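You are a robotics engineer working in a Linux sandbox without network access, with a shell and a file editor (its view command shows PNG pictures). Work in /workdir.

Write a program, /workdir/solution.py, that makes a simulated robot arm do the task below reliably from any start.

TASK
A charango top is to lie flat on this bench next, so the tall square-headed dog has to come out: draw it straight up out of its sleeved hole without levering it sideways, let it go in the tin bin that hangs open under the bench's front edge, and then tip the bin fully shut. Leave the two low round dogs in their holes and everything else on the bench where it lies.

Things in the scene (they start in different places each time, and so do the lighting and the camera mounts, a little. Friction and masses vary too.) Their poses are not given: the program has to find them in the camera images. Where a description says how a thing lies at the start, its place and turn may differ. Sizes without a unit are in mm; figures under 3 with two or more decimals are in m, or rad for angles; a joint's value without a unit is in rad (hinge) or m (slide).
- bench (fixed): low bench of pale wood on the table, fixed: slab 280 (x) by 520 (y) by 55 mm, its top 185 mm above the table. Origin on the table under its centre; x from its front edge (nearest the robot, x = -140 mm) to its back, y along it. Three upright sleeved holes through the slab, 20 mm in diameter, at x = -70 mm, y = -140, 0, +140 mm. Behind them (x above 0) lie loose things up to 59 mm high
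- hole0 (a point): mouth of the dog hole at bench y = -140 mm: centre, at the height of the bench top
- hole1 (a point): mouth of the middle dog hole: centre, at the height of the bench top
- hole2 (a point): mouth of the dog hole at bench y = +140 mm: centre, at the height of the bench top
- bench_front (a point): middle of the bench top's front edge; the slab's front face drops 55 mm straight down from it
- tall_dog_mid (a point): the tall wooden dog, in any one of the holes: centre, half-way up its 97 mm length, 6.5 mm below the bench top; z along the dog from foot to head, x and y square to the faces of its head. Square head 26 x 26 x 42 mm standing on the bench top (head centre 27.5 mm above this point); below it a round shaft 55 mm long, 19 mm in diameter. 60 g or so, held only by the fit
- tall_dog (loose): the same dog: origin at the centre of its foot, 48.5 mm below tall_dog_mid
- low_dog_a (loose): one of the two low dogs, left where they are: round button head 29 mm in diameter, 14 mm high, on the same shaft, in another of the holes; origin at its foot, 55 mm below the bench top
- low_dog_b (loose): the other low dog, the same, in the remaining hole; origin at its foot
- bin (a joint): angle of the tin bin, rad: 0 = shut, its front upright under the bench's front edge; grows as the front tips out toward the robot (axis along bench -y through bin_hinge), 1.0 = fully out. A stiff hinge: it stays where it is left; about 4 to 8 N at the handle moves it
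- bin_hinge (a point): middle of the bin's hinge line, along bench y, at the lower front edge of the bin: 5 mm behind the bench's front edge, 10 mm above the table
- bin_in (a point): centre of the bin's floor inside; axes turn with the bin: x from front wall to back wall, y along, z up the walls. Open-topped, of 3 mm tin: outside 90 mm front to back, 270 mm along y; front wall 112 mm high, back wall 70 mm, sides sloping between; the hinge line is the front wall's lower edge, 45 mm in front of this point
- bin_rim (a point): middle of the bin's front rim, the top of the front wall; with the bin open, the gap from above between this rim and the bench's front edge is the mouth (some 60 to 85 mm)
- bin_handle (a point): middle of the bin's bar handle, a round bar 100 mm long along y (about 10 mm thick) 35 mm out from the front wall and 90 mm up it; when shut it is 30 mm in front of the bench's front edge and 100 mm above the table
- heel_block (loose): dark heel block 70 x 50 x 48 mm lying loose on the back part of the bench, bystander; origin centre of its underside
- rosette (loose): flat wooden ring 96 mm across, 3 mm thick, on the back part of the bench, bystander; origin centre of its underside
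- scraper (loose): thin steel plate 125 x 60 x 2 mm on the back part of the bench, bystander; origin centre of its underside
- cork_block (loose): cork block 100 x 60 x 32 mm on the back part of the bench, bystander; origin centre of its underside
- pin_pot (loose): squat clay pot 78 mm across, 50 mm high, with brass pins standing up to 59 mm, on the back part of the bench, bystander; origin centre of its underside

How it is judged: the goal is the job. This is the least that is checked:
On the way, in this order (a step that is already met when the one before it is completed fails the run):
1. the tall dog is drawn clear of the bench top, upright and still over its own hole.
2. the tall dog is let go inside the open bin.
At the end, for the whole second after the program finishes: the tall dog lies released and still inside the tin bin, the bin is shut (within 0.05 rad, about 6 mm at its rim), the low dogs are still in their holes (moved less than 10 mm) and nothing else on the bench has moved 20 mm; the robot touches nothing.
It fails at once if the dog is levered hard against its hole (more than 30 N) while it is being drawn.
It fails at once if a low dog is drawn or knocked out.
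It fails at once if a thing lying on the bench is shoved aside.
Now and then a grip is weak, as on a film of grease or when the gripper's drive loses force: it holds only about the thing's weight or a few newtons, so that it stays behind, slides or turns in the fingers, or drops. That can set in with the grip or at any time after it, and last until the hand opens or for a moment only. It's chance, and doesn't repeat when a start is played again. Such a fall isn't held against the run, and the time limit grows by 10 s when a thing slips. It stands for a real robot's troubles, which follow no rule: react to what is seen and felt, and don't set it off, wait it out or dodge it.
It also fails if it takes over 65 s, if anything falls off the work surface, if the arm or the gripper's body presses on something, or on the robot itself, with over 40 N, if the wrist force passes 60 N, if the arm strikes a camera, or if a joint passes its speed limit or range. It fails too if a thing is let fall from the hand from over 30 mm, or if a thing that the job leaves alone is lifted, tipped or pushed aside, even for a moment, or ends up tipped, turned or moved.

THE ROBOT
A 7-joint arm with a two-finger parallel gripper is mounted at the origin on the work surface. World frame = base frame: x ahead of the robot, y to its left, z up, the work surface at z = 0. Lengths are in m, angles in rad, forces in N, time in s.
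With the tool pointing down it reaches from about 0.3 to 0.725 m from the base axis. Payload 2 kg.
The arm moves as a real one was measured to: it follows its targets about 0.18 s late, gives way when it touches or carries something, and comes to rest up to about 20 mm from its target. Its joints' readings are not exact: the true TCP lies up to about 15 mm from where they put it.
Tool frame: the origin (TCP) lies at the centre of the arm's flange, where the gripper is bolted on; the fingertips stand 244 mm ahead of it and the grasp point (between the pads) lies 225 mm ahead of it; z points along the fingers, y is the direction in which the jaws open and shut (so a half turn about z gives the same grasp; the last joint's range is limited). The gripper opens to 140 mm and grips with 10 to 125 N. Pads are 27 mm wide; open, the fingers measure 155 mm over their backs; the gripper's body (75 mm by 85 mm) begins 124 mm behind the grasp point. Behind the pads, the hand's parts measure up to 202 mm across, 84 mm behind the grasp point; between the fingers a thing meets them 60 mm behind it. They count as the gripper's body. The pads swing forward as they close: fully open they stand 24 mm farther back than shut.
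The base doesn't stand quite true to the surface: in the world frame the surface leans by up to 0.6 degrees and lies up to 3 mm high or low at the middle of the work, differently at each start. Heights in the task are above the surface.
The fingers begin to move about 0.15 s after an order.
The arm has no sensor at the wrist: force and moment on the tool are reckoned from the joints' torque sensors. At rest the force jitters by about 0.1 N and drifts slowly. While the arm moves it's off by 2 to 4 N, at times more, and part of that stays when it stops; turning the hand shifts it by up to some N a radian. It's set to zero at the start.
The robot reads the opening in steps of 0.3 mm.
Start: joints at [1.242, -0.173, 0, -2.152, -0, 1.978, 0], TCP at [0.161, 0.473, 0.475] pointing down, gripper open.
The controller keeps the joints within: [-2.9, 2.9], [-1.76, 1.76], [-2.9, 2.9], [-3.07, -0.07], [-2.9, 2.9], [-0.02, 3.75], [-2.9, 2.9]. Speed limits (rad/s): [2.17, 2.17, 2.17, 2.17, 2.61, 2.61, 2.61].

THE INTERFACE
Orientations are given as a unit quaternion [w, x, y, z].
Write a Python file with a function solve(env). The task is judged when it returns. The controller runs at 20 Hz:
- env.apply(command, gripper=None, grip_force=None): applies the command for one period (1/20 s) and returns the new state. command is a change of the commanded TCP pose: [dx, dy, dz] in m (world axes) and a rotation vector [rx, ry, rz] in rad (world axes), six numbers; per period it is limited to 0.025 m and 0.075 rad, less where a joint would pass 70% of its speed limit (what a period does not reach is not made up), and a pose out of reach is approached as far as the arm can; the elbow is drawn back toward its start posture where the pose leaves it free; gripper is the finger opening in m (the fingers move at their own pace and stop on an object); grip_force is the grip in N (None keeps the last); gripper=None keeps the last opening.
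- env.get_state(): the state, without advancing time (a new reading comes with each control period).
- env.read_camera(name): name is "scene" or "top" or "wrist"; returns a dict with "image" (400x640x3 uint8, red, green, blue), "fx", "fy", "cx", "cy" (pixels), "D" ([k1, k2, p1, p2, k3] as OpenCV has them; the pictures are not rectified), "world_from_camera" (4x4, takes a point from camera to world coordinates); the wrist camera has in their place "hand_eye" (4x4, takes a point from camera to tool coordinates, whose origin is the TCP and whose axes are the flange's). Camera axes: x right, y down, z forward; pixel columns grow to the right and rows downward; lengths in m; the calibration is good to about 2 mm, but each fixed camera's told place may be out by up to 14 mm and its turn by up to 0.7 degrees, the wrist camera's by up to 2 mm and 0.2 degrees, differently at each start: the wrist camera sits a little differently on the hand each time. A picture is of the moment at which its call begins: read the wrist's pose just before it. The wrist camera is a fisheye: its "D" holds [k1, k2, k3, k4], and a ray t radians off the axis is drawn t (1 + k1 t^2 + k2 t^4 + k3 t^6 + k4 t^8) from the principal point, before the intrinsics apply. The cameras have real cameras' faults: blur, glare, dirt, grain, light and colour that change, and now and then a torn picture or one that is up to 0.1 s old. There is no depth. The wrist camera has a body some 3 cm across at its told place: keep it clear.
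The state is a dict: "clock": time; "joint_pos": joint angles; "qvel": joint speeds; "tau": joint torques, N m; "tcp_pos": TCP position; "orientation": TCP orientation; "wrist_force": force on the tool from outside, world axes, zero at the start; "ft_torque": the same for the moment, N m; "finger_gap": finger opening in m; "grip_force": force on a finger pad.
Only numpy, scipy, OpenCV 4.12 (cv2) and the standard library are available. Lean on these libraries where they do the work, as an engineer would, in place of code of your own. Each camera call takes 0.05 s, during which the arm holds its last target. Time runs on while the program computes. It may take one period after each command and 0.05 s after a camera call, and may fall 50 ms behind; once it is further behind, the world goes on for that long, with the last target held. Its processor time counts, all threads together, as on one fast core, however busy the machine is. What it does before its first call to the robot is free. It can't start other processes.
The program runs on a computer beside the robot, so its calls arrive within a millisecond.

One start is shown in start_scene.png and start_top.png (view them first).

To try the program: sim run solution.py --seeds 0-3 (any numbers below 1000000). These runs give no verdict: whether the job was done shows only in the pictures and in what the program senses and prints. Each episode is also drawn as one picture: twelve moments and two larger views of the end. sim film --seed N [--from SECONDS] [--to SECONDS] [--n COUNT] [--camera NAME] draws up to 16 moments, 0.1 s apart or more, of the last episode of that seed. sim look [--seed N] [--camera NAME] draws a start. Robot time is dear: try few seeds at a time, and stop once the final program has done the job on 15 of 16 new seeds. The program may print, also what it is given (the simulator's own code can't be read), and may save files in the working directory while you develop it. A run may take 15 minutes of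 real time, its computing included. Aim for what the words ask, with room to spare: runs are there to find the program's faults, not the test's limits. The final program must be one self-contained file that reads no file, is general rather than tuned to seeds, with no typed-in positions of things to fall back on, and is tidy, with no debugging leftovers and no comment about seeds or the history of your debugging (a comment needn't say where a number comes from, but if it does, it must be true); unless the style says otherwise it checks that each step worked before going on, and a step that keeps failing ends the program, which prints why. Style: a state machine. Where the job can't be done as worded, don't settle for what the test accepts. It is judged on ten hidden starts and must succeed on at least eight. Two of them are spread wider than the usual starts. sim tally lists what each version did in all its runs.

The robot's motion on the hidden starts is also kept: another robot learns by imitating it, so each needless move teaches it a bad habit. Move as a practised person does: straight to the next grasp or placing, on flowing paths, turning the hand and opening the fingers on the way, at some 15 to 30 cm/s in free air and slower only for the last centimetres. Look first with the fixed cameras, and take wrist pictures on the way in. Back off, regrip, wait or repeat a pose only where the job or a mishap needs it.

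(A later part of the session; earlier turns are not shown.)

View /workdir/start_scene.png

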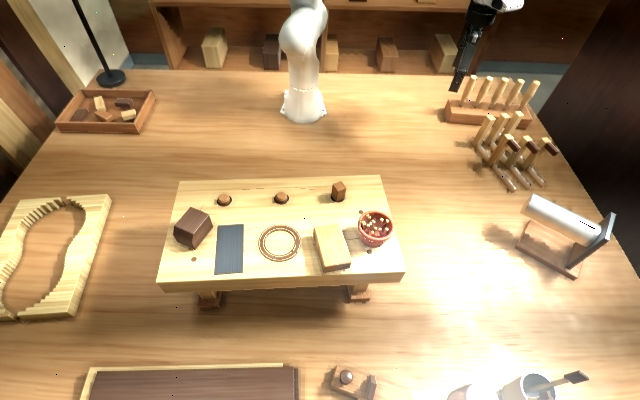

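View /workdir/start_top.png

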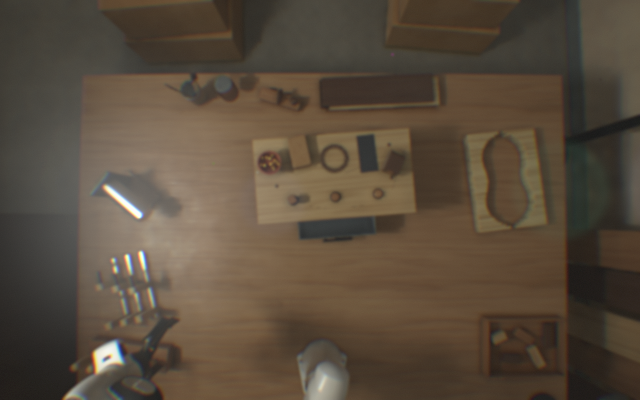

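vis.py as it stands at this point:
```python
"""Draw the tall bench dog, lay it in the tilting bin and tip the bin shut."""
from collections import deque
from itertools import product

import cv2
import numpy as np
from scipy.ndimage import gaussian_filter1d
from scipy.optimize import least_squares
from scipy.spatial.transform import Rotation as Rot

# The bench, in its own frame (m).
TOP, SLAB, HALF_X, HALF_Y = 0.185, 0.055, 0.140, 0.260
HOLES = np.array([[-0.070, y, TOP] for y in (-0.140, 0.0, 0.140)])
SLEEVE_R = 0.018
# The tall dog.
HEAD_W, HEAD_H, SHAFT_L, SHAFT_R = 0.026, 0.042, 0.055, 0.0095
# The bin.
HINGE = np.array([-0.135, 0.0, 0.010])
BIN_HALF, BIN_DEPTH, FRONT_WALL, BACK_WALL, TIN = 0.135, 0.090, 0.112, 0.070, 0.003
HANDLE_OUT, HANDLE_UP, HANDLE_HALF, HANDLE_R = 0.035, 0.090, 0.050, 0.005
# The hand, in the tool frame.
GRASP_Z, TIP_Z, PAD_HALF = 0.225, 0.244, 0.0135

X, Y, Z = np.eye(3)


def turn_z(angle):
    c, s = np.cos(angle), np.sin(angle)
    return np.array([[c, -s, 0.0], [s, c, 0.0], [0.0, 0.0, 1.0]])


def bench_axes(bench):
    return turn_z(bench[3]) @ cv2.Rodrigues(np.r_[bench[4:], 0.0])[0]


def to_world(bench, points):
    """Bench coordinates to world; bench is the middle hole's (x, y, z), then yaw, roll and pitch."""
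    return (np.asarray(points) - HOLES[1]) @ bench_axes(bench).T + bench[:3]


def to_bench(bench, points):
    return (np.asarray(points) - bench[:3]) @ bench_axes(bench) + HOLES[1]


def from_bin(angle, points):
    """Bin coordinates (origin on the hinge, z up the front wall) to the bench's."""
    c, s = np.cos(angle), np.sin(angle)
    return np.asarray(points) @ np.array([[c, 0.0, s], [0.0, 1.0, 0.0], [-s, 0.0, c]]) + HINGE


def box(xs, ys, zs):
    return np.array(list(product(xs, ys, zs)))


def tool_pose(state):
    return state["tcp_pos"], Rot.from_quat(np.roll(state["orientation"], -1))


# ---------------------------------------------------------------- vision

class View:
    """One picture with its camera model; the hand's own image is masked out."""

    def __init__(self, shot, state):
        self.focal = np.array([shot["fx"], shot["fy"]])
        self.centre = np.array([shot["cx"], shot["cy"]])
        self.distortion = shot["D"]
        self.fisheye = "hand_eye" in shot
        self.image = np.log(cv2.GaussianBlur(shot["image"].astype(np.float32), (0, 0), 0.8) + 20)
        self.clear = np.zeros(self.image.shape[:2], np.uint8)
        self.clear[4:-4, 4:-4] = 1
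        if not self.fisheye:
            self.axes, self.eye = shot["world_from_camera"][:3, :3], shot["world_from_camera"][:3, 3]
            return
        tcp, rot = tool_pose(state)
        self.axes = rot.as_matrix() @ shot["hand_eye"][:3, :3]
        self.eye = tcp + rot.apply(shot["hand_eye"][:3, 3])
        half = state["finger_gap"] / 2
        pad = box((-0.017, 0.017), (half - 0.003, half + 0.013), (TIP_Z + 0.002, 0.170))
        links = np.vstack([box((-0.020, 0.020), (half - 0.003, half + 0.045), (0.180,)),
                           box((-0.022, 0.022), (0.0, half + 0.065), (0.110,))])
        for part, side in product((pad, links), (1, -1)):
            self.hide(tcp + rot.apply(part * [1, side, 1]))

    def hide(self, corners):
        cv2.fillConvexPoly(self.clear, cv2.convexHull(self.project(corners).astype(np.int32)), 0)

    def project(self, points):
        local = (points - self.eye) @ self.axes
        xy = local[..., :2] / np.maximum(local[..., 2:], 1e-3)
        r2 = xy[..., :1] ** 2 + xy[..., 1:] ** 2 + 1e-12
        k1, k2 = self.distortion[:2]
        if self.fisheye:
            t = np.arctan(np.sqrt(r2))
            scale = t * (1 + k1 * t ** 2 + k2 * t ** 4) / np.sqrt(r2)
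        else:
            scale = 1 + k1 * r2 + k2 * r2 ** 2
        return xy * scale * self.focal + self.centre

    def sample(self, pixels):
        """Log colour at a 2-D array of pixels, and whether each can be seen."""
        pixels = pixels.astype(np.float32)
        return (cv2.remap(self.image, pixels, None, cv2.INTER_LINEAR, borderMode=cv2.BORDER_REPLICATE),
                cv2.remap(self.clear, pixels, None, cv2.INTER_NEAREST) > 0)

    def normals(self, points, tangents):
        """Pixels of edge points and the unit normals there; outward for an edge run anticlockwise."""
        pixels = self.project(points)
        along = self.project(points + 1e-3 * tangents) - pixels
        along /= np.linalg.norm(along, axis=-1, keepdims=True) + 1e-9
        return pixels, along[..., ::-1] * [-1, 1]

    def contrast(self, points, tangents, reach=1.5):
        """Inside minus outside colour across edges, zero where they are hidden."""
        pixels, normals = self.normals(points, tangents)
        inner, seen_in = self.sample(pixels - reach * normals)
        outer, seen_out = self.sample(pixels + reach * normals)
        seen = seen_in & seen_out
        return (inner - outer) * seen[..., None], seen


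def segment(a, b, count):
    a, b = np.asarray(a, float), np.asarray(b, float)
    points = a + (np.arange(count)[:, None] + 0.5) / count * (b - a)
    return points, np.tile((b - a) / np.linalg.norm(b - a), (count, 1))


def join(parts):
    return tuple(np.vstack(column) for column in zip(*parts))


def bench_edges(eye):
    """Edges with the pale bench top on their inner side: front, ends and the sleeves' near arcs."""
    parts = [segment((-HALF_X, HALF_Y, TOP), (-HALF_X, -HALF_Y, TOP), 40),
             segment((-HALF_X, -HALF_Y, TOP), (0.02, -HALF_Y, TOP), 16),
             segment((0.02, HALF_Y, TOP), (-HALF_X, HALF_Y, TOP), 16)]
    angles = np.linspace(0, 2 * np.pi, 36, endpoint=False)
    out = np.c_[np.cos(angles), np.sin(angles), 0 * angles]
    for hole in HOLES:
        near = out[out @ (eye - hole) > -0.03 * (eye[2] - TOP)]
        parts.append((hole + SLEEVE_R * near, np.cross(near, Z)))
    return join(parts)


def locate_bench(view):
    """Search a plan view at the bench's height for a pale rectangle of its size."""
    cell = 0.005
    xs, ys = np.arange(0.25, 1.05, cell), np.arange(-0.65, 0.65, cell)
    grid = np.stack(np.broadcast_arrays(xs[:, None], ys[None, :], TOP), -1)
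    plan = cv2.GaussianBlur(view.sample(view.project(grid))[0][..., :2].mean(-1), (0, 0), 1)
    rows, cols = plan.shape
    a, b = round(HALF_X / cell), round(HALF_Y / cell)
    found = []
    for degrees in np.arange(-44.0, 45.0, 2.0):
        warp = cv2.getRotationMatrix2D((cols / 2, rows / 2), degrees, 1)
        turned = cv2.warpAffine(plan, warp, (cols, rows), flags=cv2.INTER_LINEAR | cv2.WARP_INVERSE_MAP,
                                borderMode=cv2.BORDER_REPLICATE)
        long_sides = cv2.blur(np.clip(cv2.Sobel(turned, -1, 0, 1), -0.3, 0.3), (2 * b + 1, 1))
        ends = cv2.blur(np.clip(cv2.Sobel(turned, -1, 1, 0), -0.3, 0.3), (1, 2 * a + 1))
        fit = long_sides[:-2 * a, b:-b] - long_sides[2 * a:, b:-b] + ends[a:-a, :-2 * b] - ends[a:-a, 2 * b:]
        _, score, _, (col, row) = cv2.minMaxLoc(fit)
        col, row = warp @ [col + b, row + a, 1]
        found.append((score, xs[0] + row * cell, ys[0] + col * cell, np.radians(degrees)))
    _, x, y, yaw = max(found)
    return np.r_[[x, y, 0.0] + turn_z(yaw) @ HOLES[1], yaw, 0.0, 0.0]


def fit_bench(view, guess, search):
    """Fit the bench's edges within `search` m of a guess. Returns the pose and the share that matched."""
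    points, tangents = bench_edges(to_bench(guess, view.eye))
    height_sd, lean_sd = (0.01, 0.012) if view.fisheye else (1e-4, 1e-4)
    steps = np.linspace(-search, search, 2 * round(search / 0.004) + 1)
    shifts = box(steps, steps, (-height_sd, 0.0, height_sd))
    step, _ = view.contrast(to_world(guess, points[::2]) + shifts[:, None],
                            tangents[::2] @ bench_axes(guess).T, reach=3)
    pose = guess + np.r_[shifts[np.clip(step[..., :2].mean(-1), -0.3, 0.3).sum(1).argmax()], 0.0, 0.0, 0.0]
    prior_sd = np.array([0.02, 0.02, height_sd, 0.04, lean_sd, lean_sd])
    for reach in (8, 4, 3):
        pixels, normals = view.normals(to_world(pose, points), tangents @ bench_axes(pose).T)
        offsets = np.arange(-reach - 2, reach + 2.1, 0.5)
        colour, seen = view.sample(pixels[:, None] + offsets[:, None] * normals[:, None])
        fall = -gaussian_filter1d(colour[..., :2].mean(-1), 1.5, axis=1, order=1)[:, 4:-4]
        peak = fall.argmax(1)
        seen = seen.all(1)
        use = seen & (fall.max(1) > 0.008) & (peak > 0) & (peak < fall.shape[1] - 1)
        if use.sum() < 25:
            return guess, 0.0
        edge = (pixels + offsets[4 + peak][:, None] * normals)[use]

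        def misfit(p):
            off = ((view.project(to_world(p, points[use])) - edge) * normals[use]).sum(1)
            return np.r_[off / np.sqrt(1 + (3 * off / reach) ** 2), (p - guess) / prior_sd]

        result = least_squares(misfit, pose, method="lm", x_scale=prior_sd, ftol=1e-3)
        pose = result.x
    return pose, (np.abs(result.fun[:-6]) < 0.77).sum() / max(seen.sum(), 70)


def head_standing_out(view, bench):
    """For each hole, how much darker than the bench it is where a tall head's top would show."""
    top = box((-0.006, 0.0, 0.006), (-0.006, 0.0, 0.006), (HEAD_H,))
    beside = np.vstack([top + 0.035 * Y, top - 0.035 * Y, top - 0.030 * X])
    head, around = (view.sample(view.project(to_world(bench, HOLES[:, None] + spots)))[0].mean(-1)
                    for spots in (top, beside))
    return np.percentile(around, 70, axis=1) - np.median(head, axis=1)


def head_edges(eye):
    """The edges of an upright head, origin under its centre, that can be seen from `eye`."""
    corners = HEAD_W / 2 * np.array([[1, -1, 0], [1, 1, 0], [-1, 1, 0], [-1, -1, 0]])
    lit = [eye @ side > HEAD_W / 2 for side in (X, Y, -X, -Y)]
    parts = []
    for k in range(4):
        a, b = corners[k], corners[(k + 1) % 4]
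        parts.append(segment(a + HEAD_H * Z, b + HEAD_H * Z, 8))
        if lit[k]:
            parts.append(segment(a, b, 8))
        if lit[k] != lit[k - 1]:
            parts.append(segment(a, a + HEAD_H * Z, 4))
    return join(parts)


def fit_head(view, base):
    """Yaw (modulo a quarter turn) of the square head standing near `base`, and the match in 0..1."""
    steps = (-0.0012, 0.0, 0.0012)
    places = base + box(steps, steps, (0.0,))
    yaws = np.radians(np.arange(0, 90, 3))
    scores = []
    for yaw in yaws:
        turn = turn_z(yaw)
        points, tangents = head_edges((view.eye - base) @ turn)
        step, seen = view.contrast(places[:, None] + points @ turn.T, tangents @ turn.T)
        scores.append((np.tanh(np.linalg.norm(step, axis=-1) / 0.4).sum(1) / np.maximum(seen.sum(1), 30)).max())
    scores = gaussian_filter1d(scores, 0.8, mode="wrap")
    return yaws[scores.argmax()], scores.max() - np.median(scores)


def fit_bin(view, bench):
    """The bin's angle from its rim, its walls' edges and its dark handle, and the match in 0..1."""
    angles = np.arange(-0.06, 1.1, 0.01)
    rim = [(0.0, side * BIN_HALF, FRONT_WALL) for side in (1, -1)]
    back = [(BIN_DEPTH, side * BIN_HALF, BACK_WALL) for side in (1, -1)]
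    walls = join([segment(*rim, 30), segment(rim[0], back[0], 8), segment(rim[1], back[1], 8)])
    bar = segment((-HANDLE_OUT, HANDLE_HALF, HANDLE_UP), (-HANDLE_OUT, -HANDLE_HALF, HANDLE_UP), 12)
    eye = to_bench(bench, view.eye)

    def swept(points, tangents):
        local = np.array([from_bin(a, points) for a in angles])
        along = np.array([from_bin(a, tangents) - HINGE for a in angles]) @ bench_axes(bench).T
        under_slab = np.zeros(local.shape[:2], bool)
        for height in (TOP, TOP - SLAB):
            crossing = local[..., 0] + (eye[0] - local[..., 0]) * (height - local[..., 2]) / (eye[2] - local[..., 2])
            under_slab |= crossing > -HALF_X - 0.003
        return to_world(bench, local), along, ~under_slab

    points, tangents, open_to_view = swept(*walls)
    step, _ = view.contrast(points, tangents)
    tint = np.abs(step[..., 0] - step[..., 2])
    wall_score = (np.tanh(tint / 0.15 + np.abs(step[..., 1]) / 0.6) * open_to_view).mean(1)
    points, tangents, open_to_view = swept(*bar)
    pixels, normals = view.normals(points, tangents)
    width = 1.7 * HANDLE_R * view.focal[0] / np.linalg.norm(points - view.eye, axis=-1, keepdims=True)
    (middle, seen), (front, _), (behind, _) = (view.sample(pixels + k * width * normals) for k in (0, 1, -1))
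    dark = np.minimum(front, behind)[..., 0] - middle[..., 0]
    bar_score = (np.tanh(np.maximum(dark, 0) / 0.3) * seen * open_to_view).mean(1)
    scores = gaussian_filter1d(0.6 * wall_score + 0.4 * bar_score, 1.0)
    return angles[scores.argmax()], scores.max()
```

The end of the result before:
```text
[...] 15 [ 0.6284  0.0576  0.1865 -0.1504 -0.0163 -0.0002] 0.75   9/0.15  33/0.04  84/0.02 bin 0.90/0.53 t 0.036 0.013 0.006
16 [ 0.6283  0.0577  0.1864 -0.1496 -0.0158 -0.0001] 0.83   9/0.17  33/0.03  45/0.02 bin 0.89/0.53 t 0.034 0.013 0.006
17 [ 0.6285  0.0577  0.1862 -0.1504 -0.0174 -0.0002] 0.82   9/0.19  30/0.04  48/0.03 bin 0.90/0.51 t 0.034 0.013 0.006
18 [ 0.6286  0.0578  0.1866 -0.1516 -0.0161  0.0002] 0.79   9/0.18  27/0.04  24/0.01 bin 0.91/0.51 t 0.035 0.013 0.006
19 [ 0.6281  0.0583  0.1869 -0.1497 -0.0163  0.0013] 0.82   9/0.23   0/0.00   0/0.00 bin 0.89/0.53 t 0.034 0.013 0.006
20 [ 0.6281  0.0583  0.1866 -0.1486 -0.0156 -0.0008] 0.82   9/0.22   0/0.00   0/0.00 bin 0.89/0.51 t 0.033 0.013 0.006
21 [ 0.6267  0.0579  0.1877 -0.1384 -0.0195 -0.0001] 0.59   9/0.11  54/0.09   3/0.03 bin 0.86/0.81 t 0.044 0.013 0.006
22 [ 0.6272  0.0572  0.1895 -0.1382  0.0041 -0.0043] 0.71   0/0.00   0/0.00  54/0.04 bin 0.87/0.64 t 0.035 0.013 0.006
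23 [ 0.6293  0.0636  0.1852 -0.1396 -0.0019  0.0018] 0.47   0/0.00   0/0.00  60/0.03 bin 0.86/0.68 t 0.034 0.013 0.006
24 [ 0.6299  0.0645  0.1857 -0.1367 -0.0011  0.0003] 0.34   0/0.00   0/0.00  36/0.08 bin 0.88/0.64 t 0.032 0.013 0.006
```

```bash
cd /workdir; python3 - <<'E'
s=open('vis.py').read()
s=s.replace("(p - guess) / prior_sd]","(p - prior) / prior_sd]").replace("    prior_sd = np.array(","    prior = np.r_[guess[:4], 0.0, 0.0]\n    prior_sd = np.array(")
s=s.replace("(TIP_Z + 0.002, 0.170))","(TIP_Z - 0.002, 0.170))").replace("box((-0.017, 0.017), (half - 0.003,","box((-0.015, 0.015), (half - 0.002,")
open('vis.py','w').write(s)
E
cat > mot.py <<'E'


# ---------------------------------------------------------------- motion

PERIOD, LAG = 0.05, 0.18
FAST, NEAR, SLOW, ACCEL = 0.28, 0.16, 0.07, 0.8
TURN_ARM = 0.2  # m of path that a radian of turn counts for
DOWN = Rot.from_rotvec(np.pi * X)


def pose_vector(point, rot):
    """A hand pose as six lengths: the grasp point, then the turn away from pointing straight down."""
    return np.r_[point, TURN_ARM * (rot * DOWN.inv()).as_rotvec()]


def pose_rotation(pose):
    return Rot.from_rotvec(pose[3:] / TURN_ARM) * DOWN


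def hand_pose(bench, point, along=GRASP_Z, yaw=0.0, tilt=0.0):
    """The pose with the tool axis, `along` from the flange, on a bench point; tilt leans it toward the robot."""
    rot = Rot.from_matrix(bench_axes(bench)) * Rot.from_euler("zy", [yaw, -tilt]) * DOWN
    return pose_vector(to_world(bench, point) + rot.apply((GRASP_Z - along) * Z), rot)


def reachable_tilt(bench, point, along, wanted):
    """The largest tilt up to `wanted` that does not fold the elbow to its limit."""
    shoulder_height, wrist_back, wrist_aside, least_span = 0.333, 0.107, 0.088, 0.228
    x, y, z = to_world(bench, point)
    tilts = np.linspace(wanted, 0.0, 30)
    back = along + wrist_back
    span = np.hypot(np.hypot(x, y) - back * np.sin(tilts) - wrist_aside * np.cos(tilts),
                    z + back * np.cos(tilts) - wrist_aside * np.sin(tilts) - shoulder_height)
    return tilts[np.minimum(span, least_span).argmax()]


class Arm:
    """Steers a smooth reference toward goals and trims away the arm's steady offset from it."""

    def __init__(self, env):
        self.env = env
        self.state = env.get_state()
        self.reference = self.pose
        self.sent = self.pose
        self.velocity = np.zeros(6)
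        self.trim = np.zeros(6)
        self.past = deque([(self.clock, self.reference)], 12)
        self.forces = deque([self.state["wrist_force"]], 3)
        self.opening, self.squeeze = None, None

    @property
    def clock(self):
        return self.state["clock"]

    @property
    def gap(self):
        return self.state["finger_gap"]

    @property
    def force(self):
        return np.mean(self.forces, axis=0)

    @property
    def pose(self):
        tcp, rot = tool_pose(self.state)
        return pose_vector(tcp + rot.apply(GRASP_Z * Z), rot)

    def point(self, along):
        tcp, rot = tool_pose(self.state)
        return tcp + rot.apply(along * Z)

    def look(self, camera):
        state = self.env.get_state()
        return View(self.env.read_camera(camera), state)

    def step(self, goal, speed, free=True):
        """One period toward `goal`. The trim is learnt only in free air."""
        to_go = goal - self.reference
        distance = np.linalg.norm(to_go) + 1e-9
        wanted = to_go / distance * min(speed, np.sqrt(1.1 * ACCEL * distance), 9 * distance)
        change = wanted - self.velocity
        self.velocity += change * min(1.0, ACCEL * PERIOD / (np.linalg.norm(change) + 1e-9))
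        self.reference = self.reference + PERIOD * self.velocity
        if free:
            times, poses = (np.array(column) for column in zip(*self.past))
            due = np.array([np.interp(self.clock - LAG + PERIOD, times, column) for column in poses.T])
            pace = np.linalg.norm(due - self.reference) / LAG
            self.trim += (due - self.pose) * 2.5 * PERIOD / (1 + (pace / 0.1) ** 2)
            self.trim = np.clip(self.trim, -0.035, 0.035)
        target = self.reference + self.trim
        old, new = pose_rotation(self.sent), pose_rotation(target)
        shift = target[:3] - self.sent[:3] - new.apply(GRASP_Z * Z) + old.apply(GRASP_Z * Z)
        self.state = self.env.apply(np.r_[shift, (new * old.inv()).as_rotvec()], self.opening, self.squeeze)
        self.sent = target
        self.past.append((self.clock, self.reference))
        self.forces.append(self.state["wrist_force"])

    def glide(self, goal, speed, blend=0.0, stop=None):
        """Head for `goal`, to within `blend` of it or else to rest on it. True if `stop` cut that short."""
        settling = 0
        while settling < 14:
            self.step(goal, speed)
            if stop is not None and stop():
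                return True
            left = np.linalg.norm(goal - self.reference)
            if left < blend or np.linalg.norm((goal - self.pose)[:3]) < 0.002 > left:
                break
            settling += left < 0.002
        return False

    def halt(self):
        """Drop the part of the path that the arm has not yet followed."""
        self.reference = self.pose
        self.velocity = np.zeros(6)
        self.past.clear()
        self.past.append((self.clock, self.reference))

    def hold(self, seconds, until=None, free=True):
        end = self.clock + seconds
        goal = self.reference
        while self.clock < end and not (until is not None and until()):
            self.step(goal, SLOW, free)
E
cat > job.py <<'E'


# ---------------------------------------------------------------- the job

GRIP_HEIGHT = 0.027  # of the grasp point above the head's underside
FOOT_Z = GRASP_Z + GRIP_HEIGHT + SHAFT_L
OPEN, RELEASED, SQUEEZE = 0.070, 0.052, 60.0
MOST_TRIES = 4


class GiveUp(Exception):
    pass


class Job:
    """The state machine: each state is a method that returns the next one, or None at the end."""

    def __init__(self, env):
        self.arm = Arm(env)
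        self.bench = None
        self.hole = None
        self.head_yaw = 0.0
        self.bin_angles = []
        self.fixes, self.head_yaws = deque(maxlen=3), deque(maxlen=3)

    def run(self):
        state, tries = self.survey, {}
        while state is not None:
            name = state.__name__
            tries[name] = tries.get(name, 0) + 1
            if tries[name] > MOST_TRIES:
                raise GiveUp(f"'{name}' did not lead on in {MOST_TRIES} tries")
            print(f"{self.arm.clock:5.2f} s  {name}")
            state = state()

    @property
    def bin_angle(self):
        return np.median(self.bin_angles)

    def holding(self):
        return self.arm.gap > 0.015

    def survey(self):
        views = [self.arm.look(camera) for camera in ("top", "scene")]
        (top, top_match), (scene, scene_match) = (fit_bench(view, locate_bench(view), 0.008) for view in views)
        darkness = head_standing_out(views[1], scene)
        if min(top_match, scene_match) < 0.4 or np.abs(top - scene).max() > 0.07:
            return self.survey
        self.bench = (top + scene) / 2
        self.hole = HOLES[darkness.argmax()]
        self.bin_angles = [fit_bin(views[0], top)[0]]
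        yaw, m = fit_head(views[1], to_world(scene, self.hole))
        print('survey', top, scene, top_match, scene_match, darkness, self.bin_angles, np.degrees(yaw), m)
        return self.approach

    def sight(self):
        view = self.arm.look("wrist")
        bench, match = fit_bench(view, self.bench, 0.036 if len(self.fixes) < 2 else 0.012)
        print('  sight %.2f' % self.arm.clock, bench, '%.2f' % match, end=' ')
        if match > 0.55:
            yaw, clarity = fit_head(view, to_world(bench, self.hole))
            angle, bin_match = fit_bin(view, bench)
            print('%.0f %.2f bin %.2f %.2f' % (np.degrees(yaw), clarity, angle, bin_match), end='')
            self.fixes.append(bench)
            self.bench = np.median(self.fixes, axis=0)
            if clarity > 0.09:
                quarter = np.pi / 2
                self.head_yaws.append(yaw - bench[3] - quarter * round((yaw - bench[3] - self.head_yaw) / quarter))
                self.head_yaw = np.median(self.head_yaws)
            if bin_match > 0.6:
                self.bin_angles.append(angle)
        print()

    def over_hole(self, lift):
        return hand_pose(self.bench, self.hole + (GRIP_HEIGHT + lift) * Z, yaw=self.head_yaw)

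    def approach(self):
        arm = self.arm
        arm.opening, arm.squeeze = OPEN, SQUEEZE
        arm.glide(self.over_hole(0.125), FAST, blend=0.075)
        end = arm.clock + 5.0
        while arm.clock < end:
            self.sight()
            for _ in range(3):
                off = self.over_hole(0.0) - arm.pose
                off = np.linalg.norm(np.r_[off[:2], 0.4 * off[3:]])
                sure = len(self.head_yaws) >= 2
                if sure and off < 0.005 and arm.pose[2] < self.over_hole(0.075)[2]:
                    return self.grip
                arm.step(self.over_hole(np.clip(0.035 + 1.5 * off, 0.048, 0.11) if sure else 0.10), NEAR)
        return self.approach

    def grip(self):
        arm = self.arm
        arm.glide(self.over_hole(0.0), 0.10, blend=0.02)
        self.sight()
        arm.glide(self.over_hole(0.0), SLOW)
        print('err', (self.over_hole(0.0) - arm.pose) * 1000)
        self.unloaded = arm.force
        arm.opening = 0.0
        arm.hold(0.25)
        arm.hold(1.0, until=lambda: arm.state["grip_force"] > 0.7 * SQUEEZE, free=False)
        arm.look('wrist')
        return self.draw

    def draw(self):
        arm = self.arm
        up = np.r_[bench_axes(self.bench)[:, 2], 0.0, 0.0, 0.0]
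        start, goal = arm.pose, arm.reference + 0.085 * up
        end = arm.clock + 4
        while (arm.pose - start) @ up < SHAFT_L + 0.012 and arm.clock < end:
            arm.step(goal, SLOW, free=False)
        arm.look('wrist')
        return self.carry

    def carry(self):
        arm, bench, angle = self.arm, self.bench, self.bin_angle
        y = np.clip(self.hole[1], -0.06, 0.06)
        rest = from_bin(angle, [TIN + SHAFT_R + 0.004, y, TIN + 0.008])
        tilt = reachable_tilt(bench, rest, FOOT_Z, angle - 0.2)
        axis = np.array([-np.sin(tilt), 0.0, np.cos(tilt)])
        print('angle', angle, self.bin_angles, 'tilt', tilt)
        arm.glide(hand_pose(bench, [-HALF_X - 0.040, y, TOP + 0.022], FOOT_Z, tilt=0.4 * tilt), FAST, blend=0.03)
        arm.look('wrist')
        mouth = rest + 0.085 * axis
        arm.glide(hand_pose(bench, mouth, FOOT_Z, tilt=reachable_tilt(bench, mouth, FOOT_Z, tilt)), FAST, blend=0.03)
        arm.glide(hand_pose(bench, rest + 0.02 * axis, FOOT_Z, tilt=tilt), NEAR, blend=0.015)
        before = arm.force
        if arm.glide(hand_pose(bench, rest, FOOT_Z, tilt=tilt), SLOW, stop=lambda: (arm.force - before)[2] > 5):
            arm.halt()
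            print('touch')
        print('foot', to_bench(bench, arm.point(FOOT_Z)), rest)
        self.tilt = tilt
        return self.release

    def release(self):
        arm = self.arm
        arm.look('wrist')
        arm.opening = RELEASED
        arm.hold(0.8, until=lambda: arm.gap > RELEASED - 0.008)
        rim = from_bin(self.bin_angle, [0.0, np.clip(self.hole[1], -0.06, 0.06), FRONT_WALL])
        above = rim + [0.012, 0, 0.042]
        arm.glide(hand_pose(self.bench, above, TIP_Z, tilt=reachable_tilt(self.bench, above, TIP_Z, self.tilt)), NEAR, blend=0.02)
        arm.look('wrist')
        return self.shut

    def pushing(self, angle, y, standoff=0.0, rise=0.0):
        """The pose with the shut fingers' side against the bin's front at a given angle, reaching past its rim."""
        overlap = 0.024 + 0.008 * angle
        rim = from_bin(angle, [0.0, y, FRONT_WALL])
        tilt = reachable_tilt(self.bench, rim + [-0.02 - standoff, 0.0, rise - overlap], TIP_Z, 0.42)
        lean = min(angle, tilt)
        edge = rim + overlap * np.array([np.sin(lean), 0.0, -np.cos(lean)])
        tip = edge - PAD_HALF * np.array([np.cos(tilt), 0.0, np.sin(tilt)]) + [-standoff, 0.0, rise]
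        return hand_pose(self.bench, tip, TIP_Z, tilt=tilt)

    def shut(self):
        arm, angle = self.arm, self.bin_angle
        y = np.copysign((HANDLE_HALF + BIN_HALF) / 2, to_bench(self.bench, arm.point(TIP_Z))[1])
        arm.opening = 0.0
        arm.glide(self.pushing(angle, y, 0.036, 0.060), NEAR, blend=0.018)
        arm.glide(self.pushing(angle, y, 0.014), NEAR, blend=0.010)
        before = arm.force
        inward = bench_axes(self.bench)[:, 0]
        while True:
            goal = self.pushing(max(angle, 0), y, 0.1 * min(angle, 0))
            arm.step(goal, 0.11 if angle > 0.15 else 0.04, free=False)
            if np.linalg.norm(goal - arm.reference) < 0.015:
                angle = max(angle - 0.06, -0.25)
            push = (before - arm.force) @ inward
            if push > 22 or np.linalg.norm(goal - arm.reference) < 0.001:
                break
        print('push', push, 'short', (self.pushing(0, y) - arm.pose)[:3] * 1000)
        arm.halt()
        arm.glide(self.pushing(0, y, 0.04, 0.04), NEAR)
        arm.look('wrist')
        arm.look('top')
        return None


def solve(env):
    try:
        Job(env).run()
    except GiveUp as reason:
        print("Stopped:", reason)
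E
cat > wrap.py <<'E'

import pickle as _p, hashlib as _h
np.set_printoptions(precision=4,suppress=True,linewidth=200)
_solve=solve
class _Env:
    def __init__(s,e): s.e=e; s.log=[]; s.fr=[]; s.job=None
    def get_state(s): return s.e.get_state()
    def apply(s,c,g=None,f=None):
        g=_hook(s,g)
        st=s.e.apply(c,g,f); s.log.append((st,_J[0].arm.reference.copy(),_J[0].arm.trim.copy(),_J[0].bench)); return st
    def read_camera(s,n):
        st=s.e.get_state(); r=s.e.read_camera(n); s.fr.append((n,st,r,_J[0].bench)); return r
_J=[]
def _hook(s,g): return g
_i=Job.__init__
def _init(self,env): _J.append(self); _i(self,env)
Job.__init__=_init
def solve(env):
    _J.clear(); e=_Env(env)
    try: _solve(e)
    finally:
        k='%d'%(int(abs(e.fr[0][2]['world_from_camera'][0,3])*1e7)%100000)
        print('log',k); _p.dump(dict(log=e.log,fr=e.fr,hole=_J[0].hole,ang=_J[0].bin_angles),open('/workdir/d/r_%s.pkl'%k,'wb'))
E
cat > mk.sh <<'E'
cat vis.py mot.py job.py > solution.py; cat solution.py wrap.py > dev.py
E
cat > show.py <<'E'
import sys,pickle
from solution import *
np.set_printoptions(precision=1,suppress=True,linewidth=220)
d=pickle.load(open('d/r_%s.pkl'%sys.argv[1],'rb')); a,b,n=float(sys.argv[2]),float(sys.argv[3]),int(sys.argv[4])
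for s,ref,trim,bench in d['log'][::n]:
    if not a<=s['clock']<=b: continue
    t,r=tool_pose(s); p=pose_vector(t+r.apply(GRASP_Z*Z),r)
    print('%.2f'%s['clock'],to_bench(bench,p[:3])*1000,'e',(p-ref)[:3]*1000,np.degrees((p-ref)[3:]/TURN_ARM),'trim',trim[:3]*1000,'F',s['wrist_force'],'M',s['ft_torque'],'g %.1f %.0f q4 %.2f'%(s['finger_gap']*1000,s['grip_force'],s['joint_pos'][3]))
E
sh mk.sh; sim run dev.py --seeds 0-1
```

```text
seed 0: ran (14.45 s)
  peaks (forces smoothed over 0.04 s; joint_speed as a share of its limit): {'wrist_N': 57.49, 'joint_speed': 0.7}
  printed:
     0.00 s  survey
    survey [ 0.6359  0.0714  0.185  -0.1533  0.     -0.    ] [ 0.6084  0.0667  0.185  -0.1376 -0.      0.    ] 0.8518518518518519 0.6850393700787402 [0.1417 0.0057 0.0029] [np.float64(0.8700000000000001)] 6.000000000000001 0.08891318934500059
     0.00 s  approach
      sight 2.70 [ 0.6134  0.0573  0.1878 -0.1426 -0.0007 -0.    ] 0.46 
      sight 2.90 [ 0.6285  0.0571  0.1878 -0.1492 -0.0162 -0.0044] 0.75 6 0.09 bin 0.87 0.87
      sight 3.10 [ 0.6287  0.0565  0.1871 -0.1518 -0.0163 -0.0026] 0.85 9 0.13 bin 0.89 0.82
      sight 3.30 [ 0.6236  0.0565  0.1887 -0.1503 -0.0025 -0.0005] 0.46 
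      sight 3.50 [ 0.6256  0.0553  0.1853 -0.1492 -0.0142  0.0041] 0.59 3 0.04 bin 0.87 0.84
      sight 3.70 [ 0.6283  0.057   0.1866 -0.1524 -0.0133  0.0004] 0.69 6 0.16 bin 0.90 0.53
     3.85 s  grip
      sight 4.20 [ 0.6281  0.0587  0.1865 -0.1509 -0.0149  0.0008] 0.75 6 0.27 bin 0.90 0.51
    err [-2.9708 -0.6134  3.1163 -1.0795  0.1436 -0.7456]
     5.55 s  draw
     6.85 s  carry
    angle 0.8700000000000001 [np.float64(0.8700000000000001), np.float64(0.8700000000000001), np.float64(0.8900000000000001), np.float64(0.8700000000000001)] tilt 0.6700000000000002
    foot [-0.1317 -0.0541  0.0258] [-0.1328 -0.06    0.0297]
     9.90 s  release
    10.60 s  shut
    push 26.85372229066461 short [51.0699 -8.4116  7.8493]
    log 32088
seed 1: ran (16.65 s)
  peaks (forces smoothed over 0.04 s; joint_speed as a share of its limit): {'wrist_N': 19.23, 'joint_speed': 0.57}
  printed:
     0.00 s  survey
    survey [0.5741 0.0349 0.185  0.1339 0.     0.    ] [ 0.5972  0.018   0.185   0.1419 -0.     -0.    ] 1.0 0.8333333333333334 [0.0808 0.3966 0.0103] [np.float64(0.7700000000000002)] 3.0000000000000004 0.06817711225251899
     0.00 s  approach
      sight 2.35 [ 0.5896  0.0034  0.1873  0.1313 -0.008   0.0068] 0.85 54 0.06 bin 0.72 0.53
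      sight 2.55 [ 0.589   0.0037  0.1864  0.1266 -0.0168  0.0055] 0.92 15 0.08 bin 0.78 0.82
      sight 2.75 [ 0.5884  0.0033  0.186   0.1258 -0.0192  0.0052] 0.90 87 0.13 bin 0.79 0.81
      sight 2.95 [ 0.588   0.003   0.186   0.1263 -0.0184  0.0043] 0.89 0 0.16 bin 0.80 0.75
      sight 3.15 [ 0.5868  0.0029  0.1856  0.1303 -0.0192  0.0054] 0.76 0 0.19 bin 0.80 0.77
      sight 3.35 [ 0.5864  0.0031  0.1854  0.1304 -0.0195  0.0049] 0.71 0 0.19 bin 0.80 0.74
      sight 3.55 [ 0.586   0.0034  0.1856  0.1297 -0.0201  0.0037] 0.81 0 0.17 bin 0.79 0.76
      sight 3.75 [ 0.5861  0.004   0.1856  0.1313 -0.0195  0.0041] 0.84 0 0.21 bin 0.80 0.74
      sight 3.95 [ 0.5861  0.0043  0.1855  0.1316 -0.019   0.0066] 0.82 0 0.21 bin 0.79 0.74
      sight 4.15 [ 0.5861  0.0044  0.1856  0.1312 -0.0193  0.0075] 0.82 0 0.18 bin 0.79 0.75
      sight 4.35 [ 0.586   0.0044  0.1856  0.1319 -0.0191  0.0072] 0.84 87 0.16 bin 0.79 0.76
     4.35 s  grip
      sight 4.75 [ 0.5863  0.0046  0.1852  0.1332 -0.0178  0.006 ] 0.70 0 0.19 bin 0.79 0.77
    err [ 3.8127 -2.1362  2.8902 -1.8562  0.1062  0.2407]
     6.05 s  draw
     7.35 s  carry
    angle 0.7900000000000003 [np.float64(0.7700000000000002), np.float64(0.7800000000000002), np.float64(0.7900000000000003), np.float64(0.8000000000000003), np.float64(0.8000000000000003), np.float64(0.8000000000000003), np.float64(0.7900000000000003), np.float64(0.8000000000000003), np.float64(0.7900000000000003), np.float64(0.7900000000000003), np.float64(0.7900000000000003), np.float64(0.7900000000000003)] tilt 0.5493103448275864
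    foot [-0.1267 -0.0024  0.0267] [-0.1312  0.      0.0295]
    10.20 s  release
    10.85 s  shut
    push 12.868990839393843 short [-1.5816  1.7721 -1.5603]
    log 62262
seed 0 drawn, picture: /workdir/pics/film_14_0.png
seed 1 drawn, picture: /workdir/pics/film_14_1.png
2 run
```

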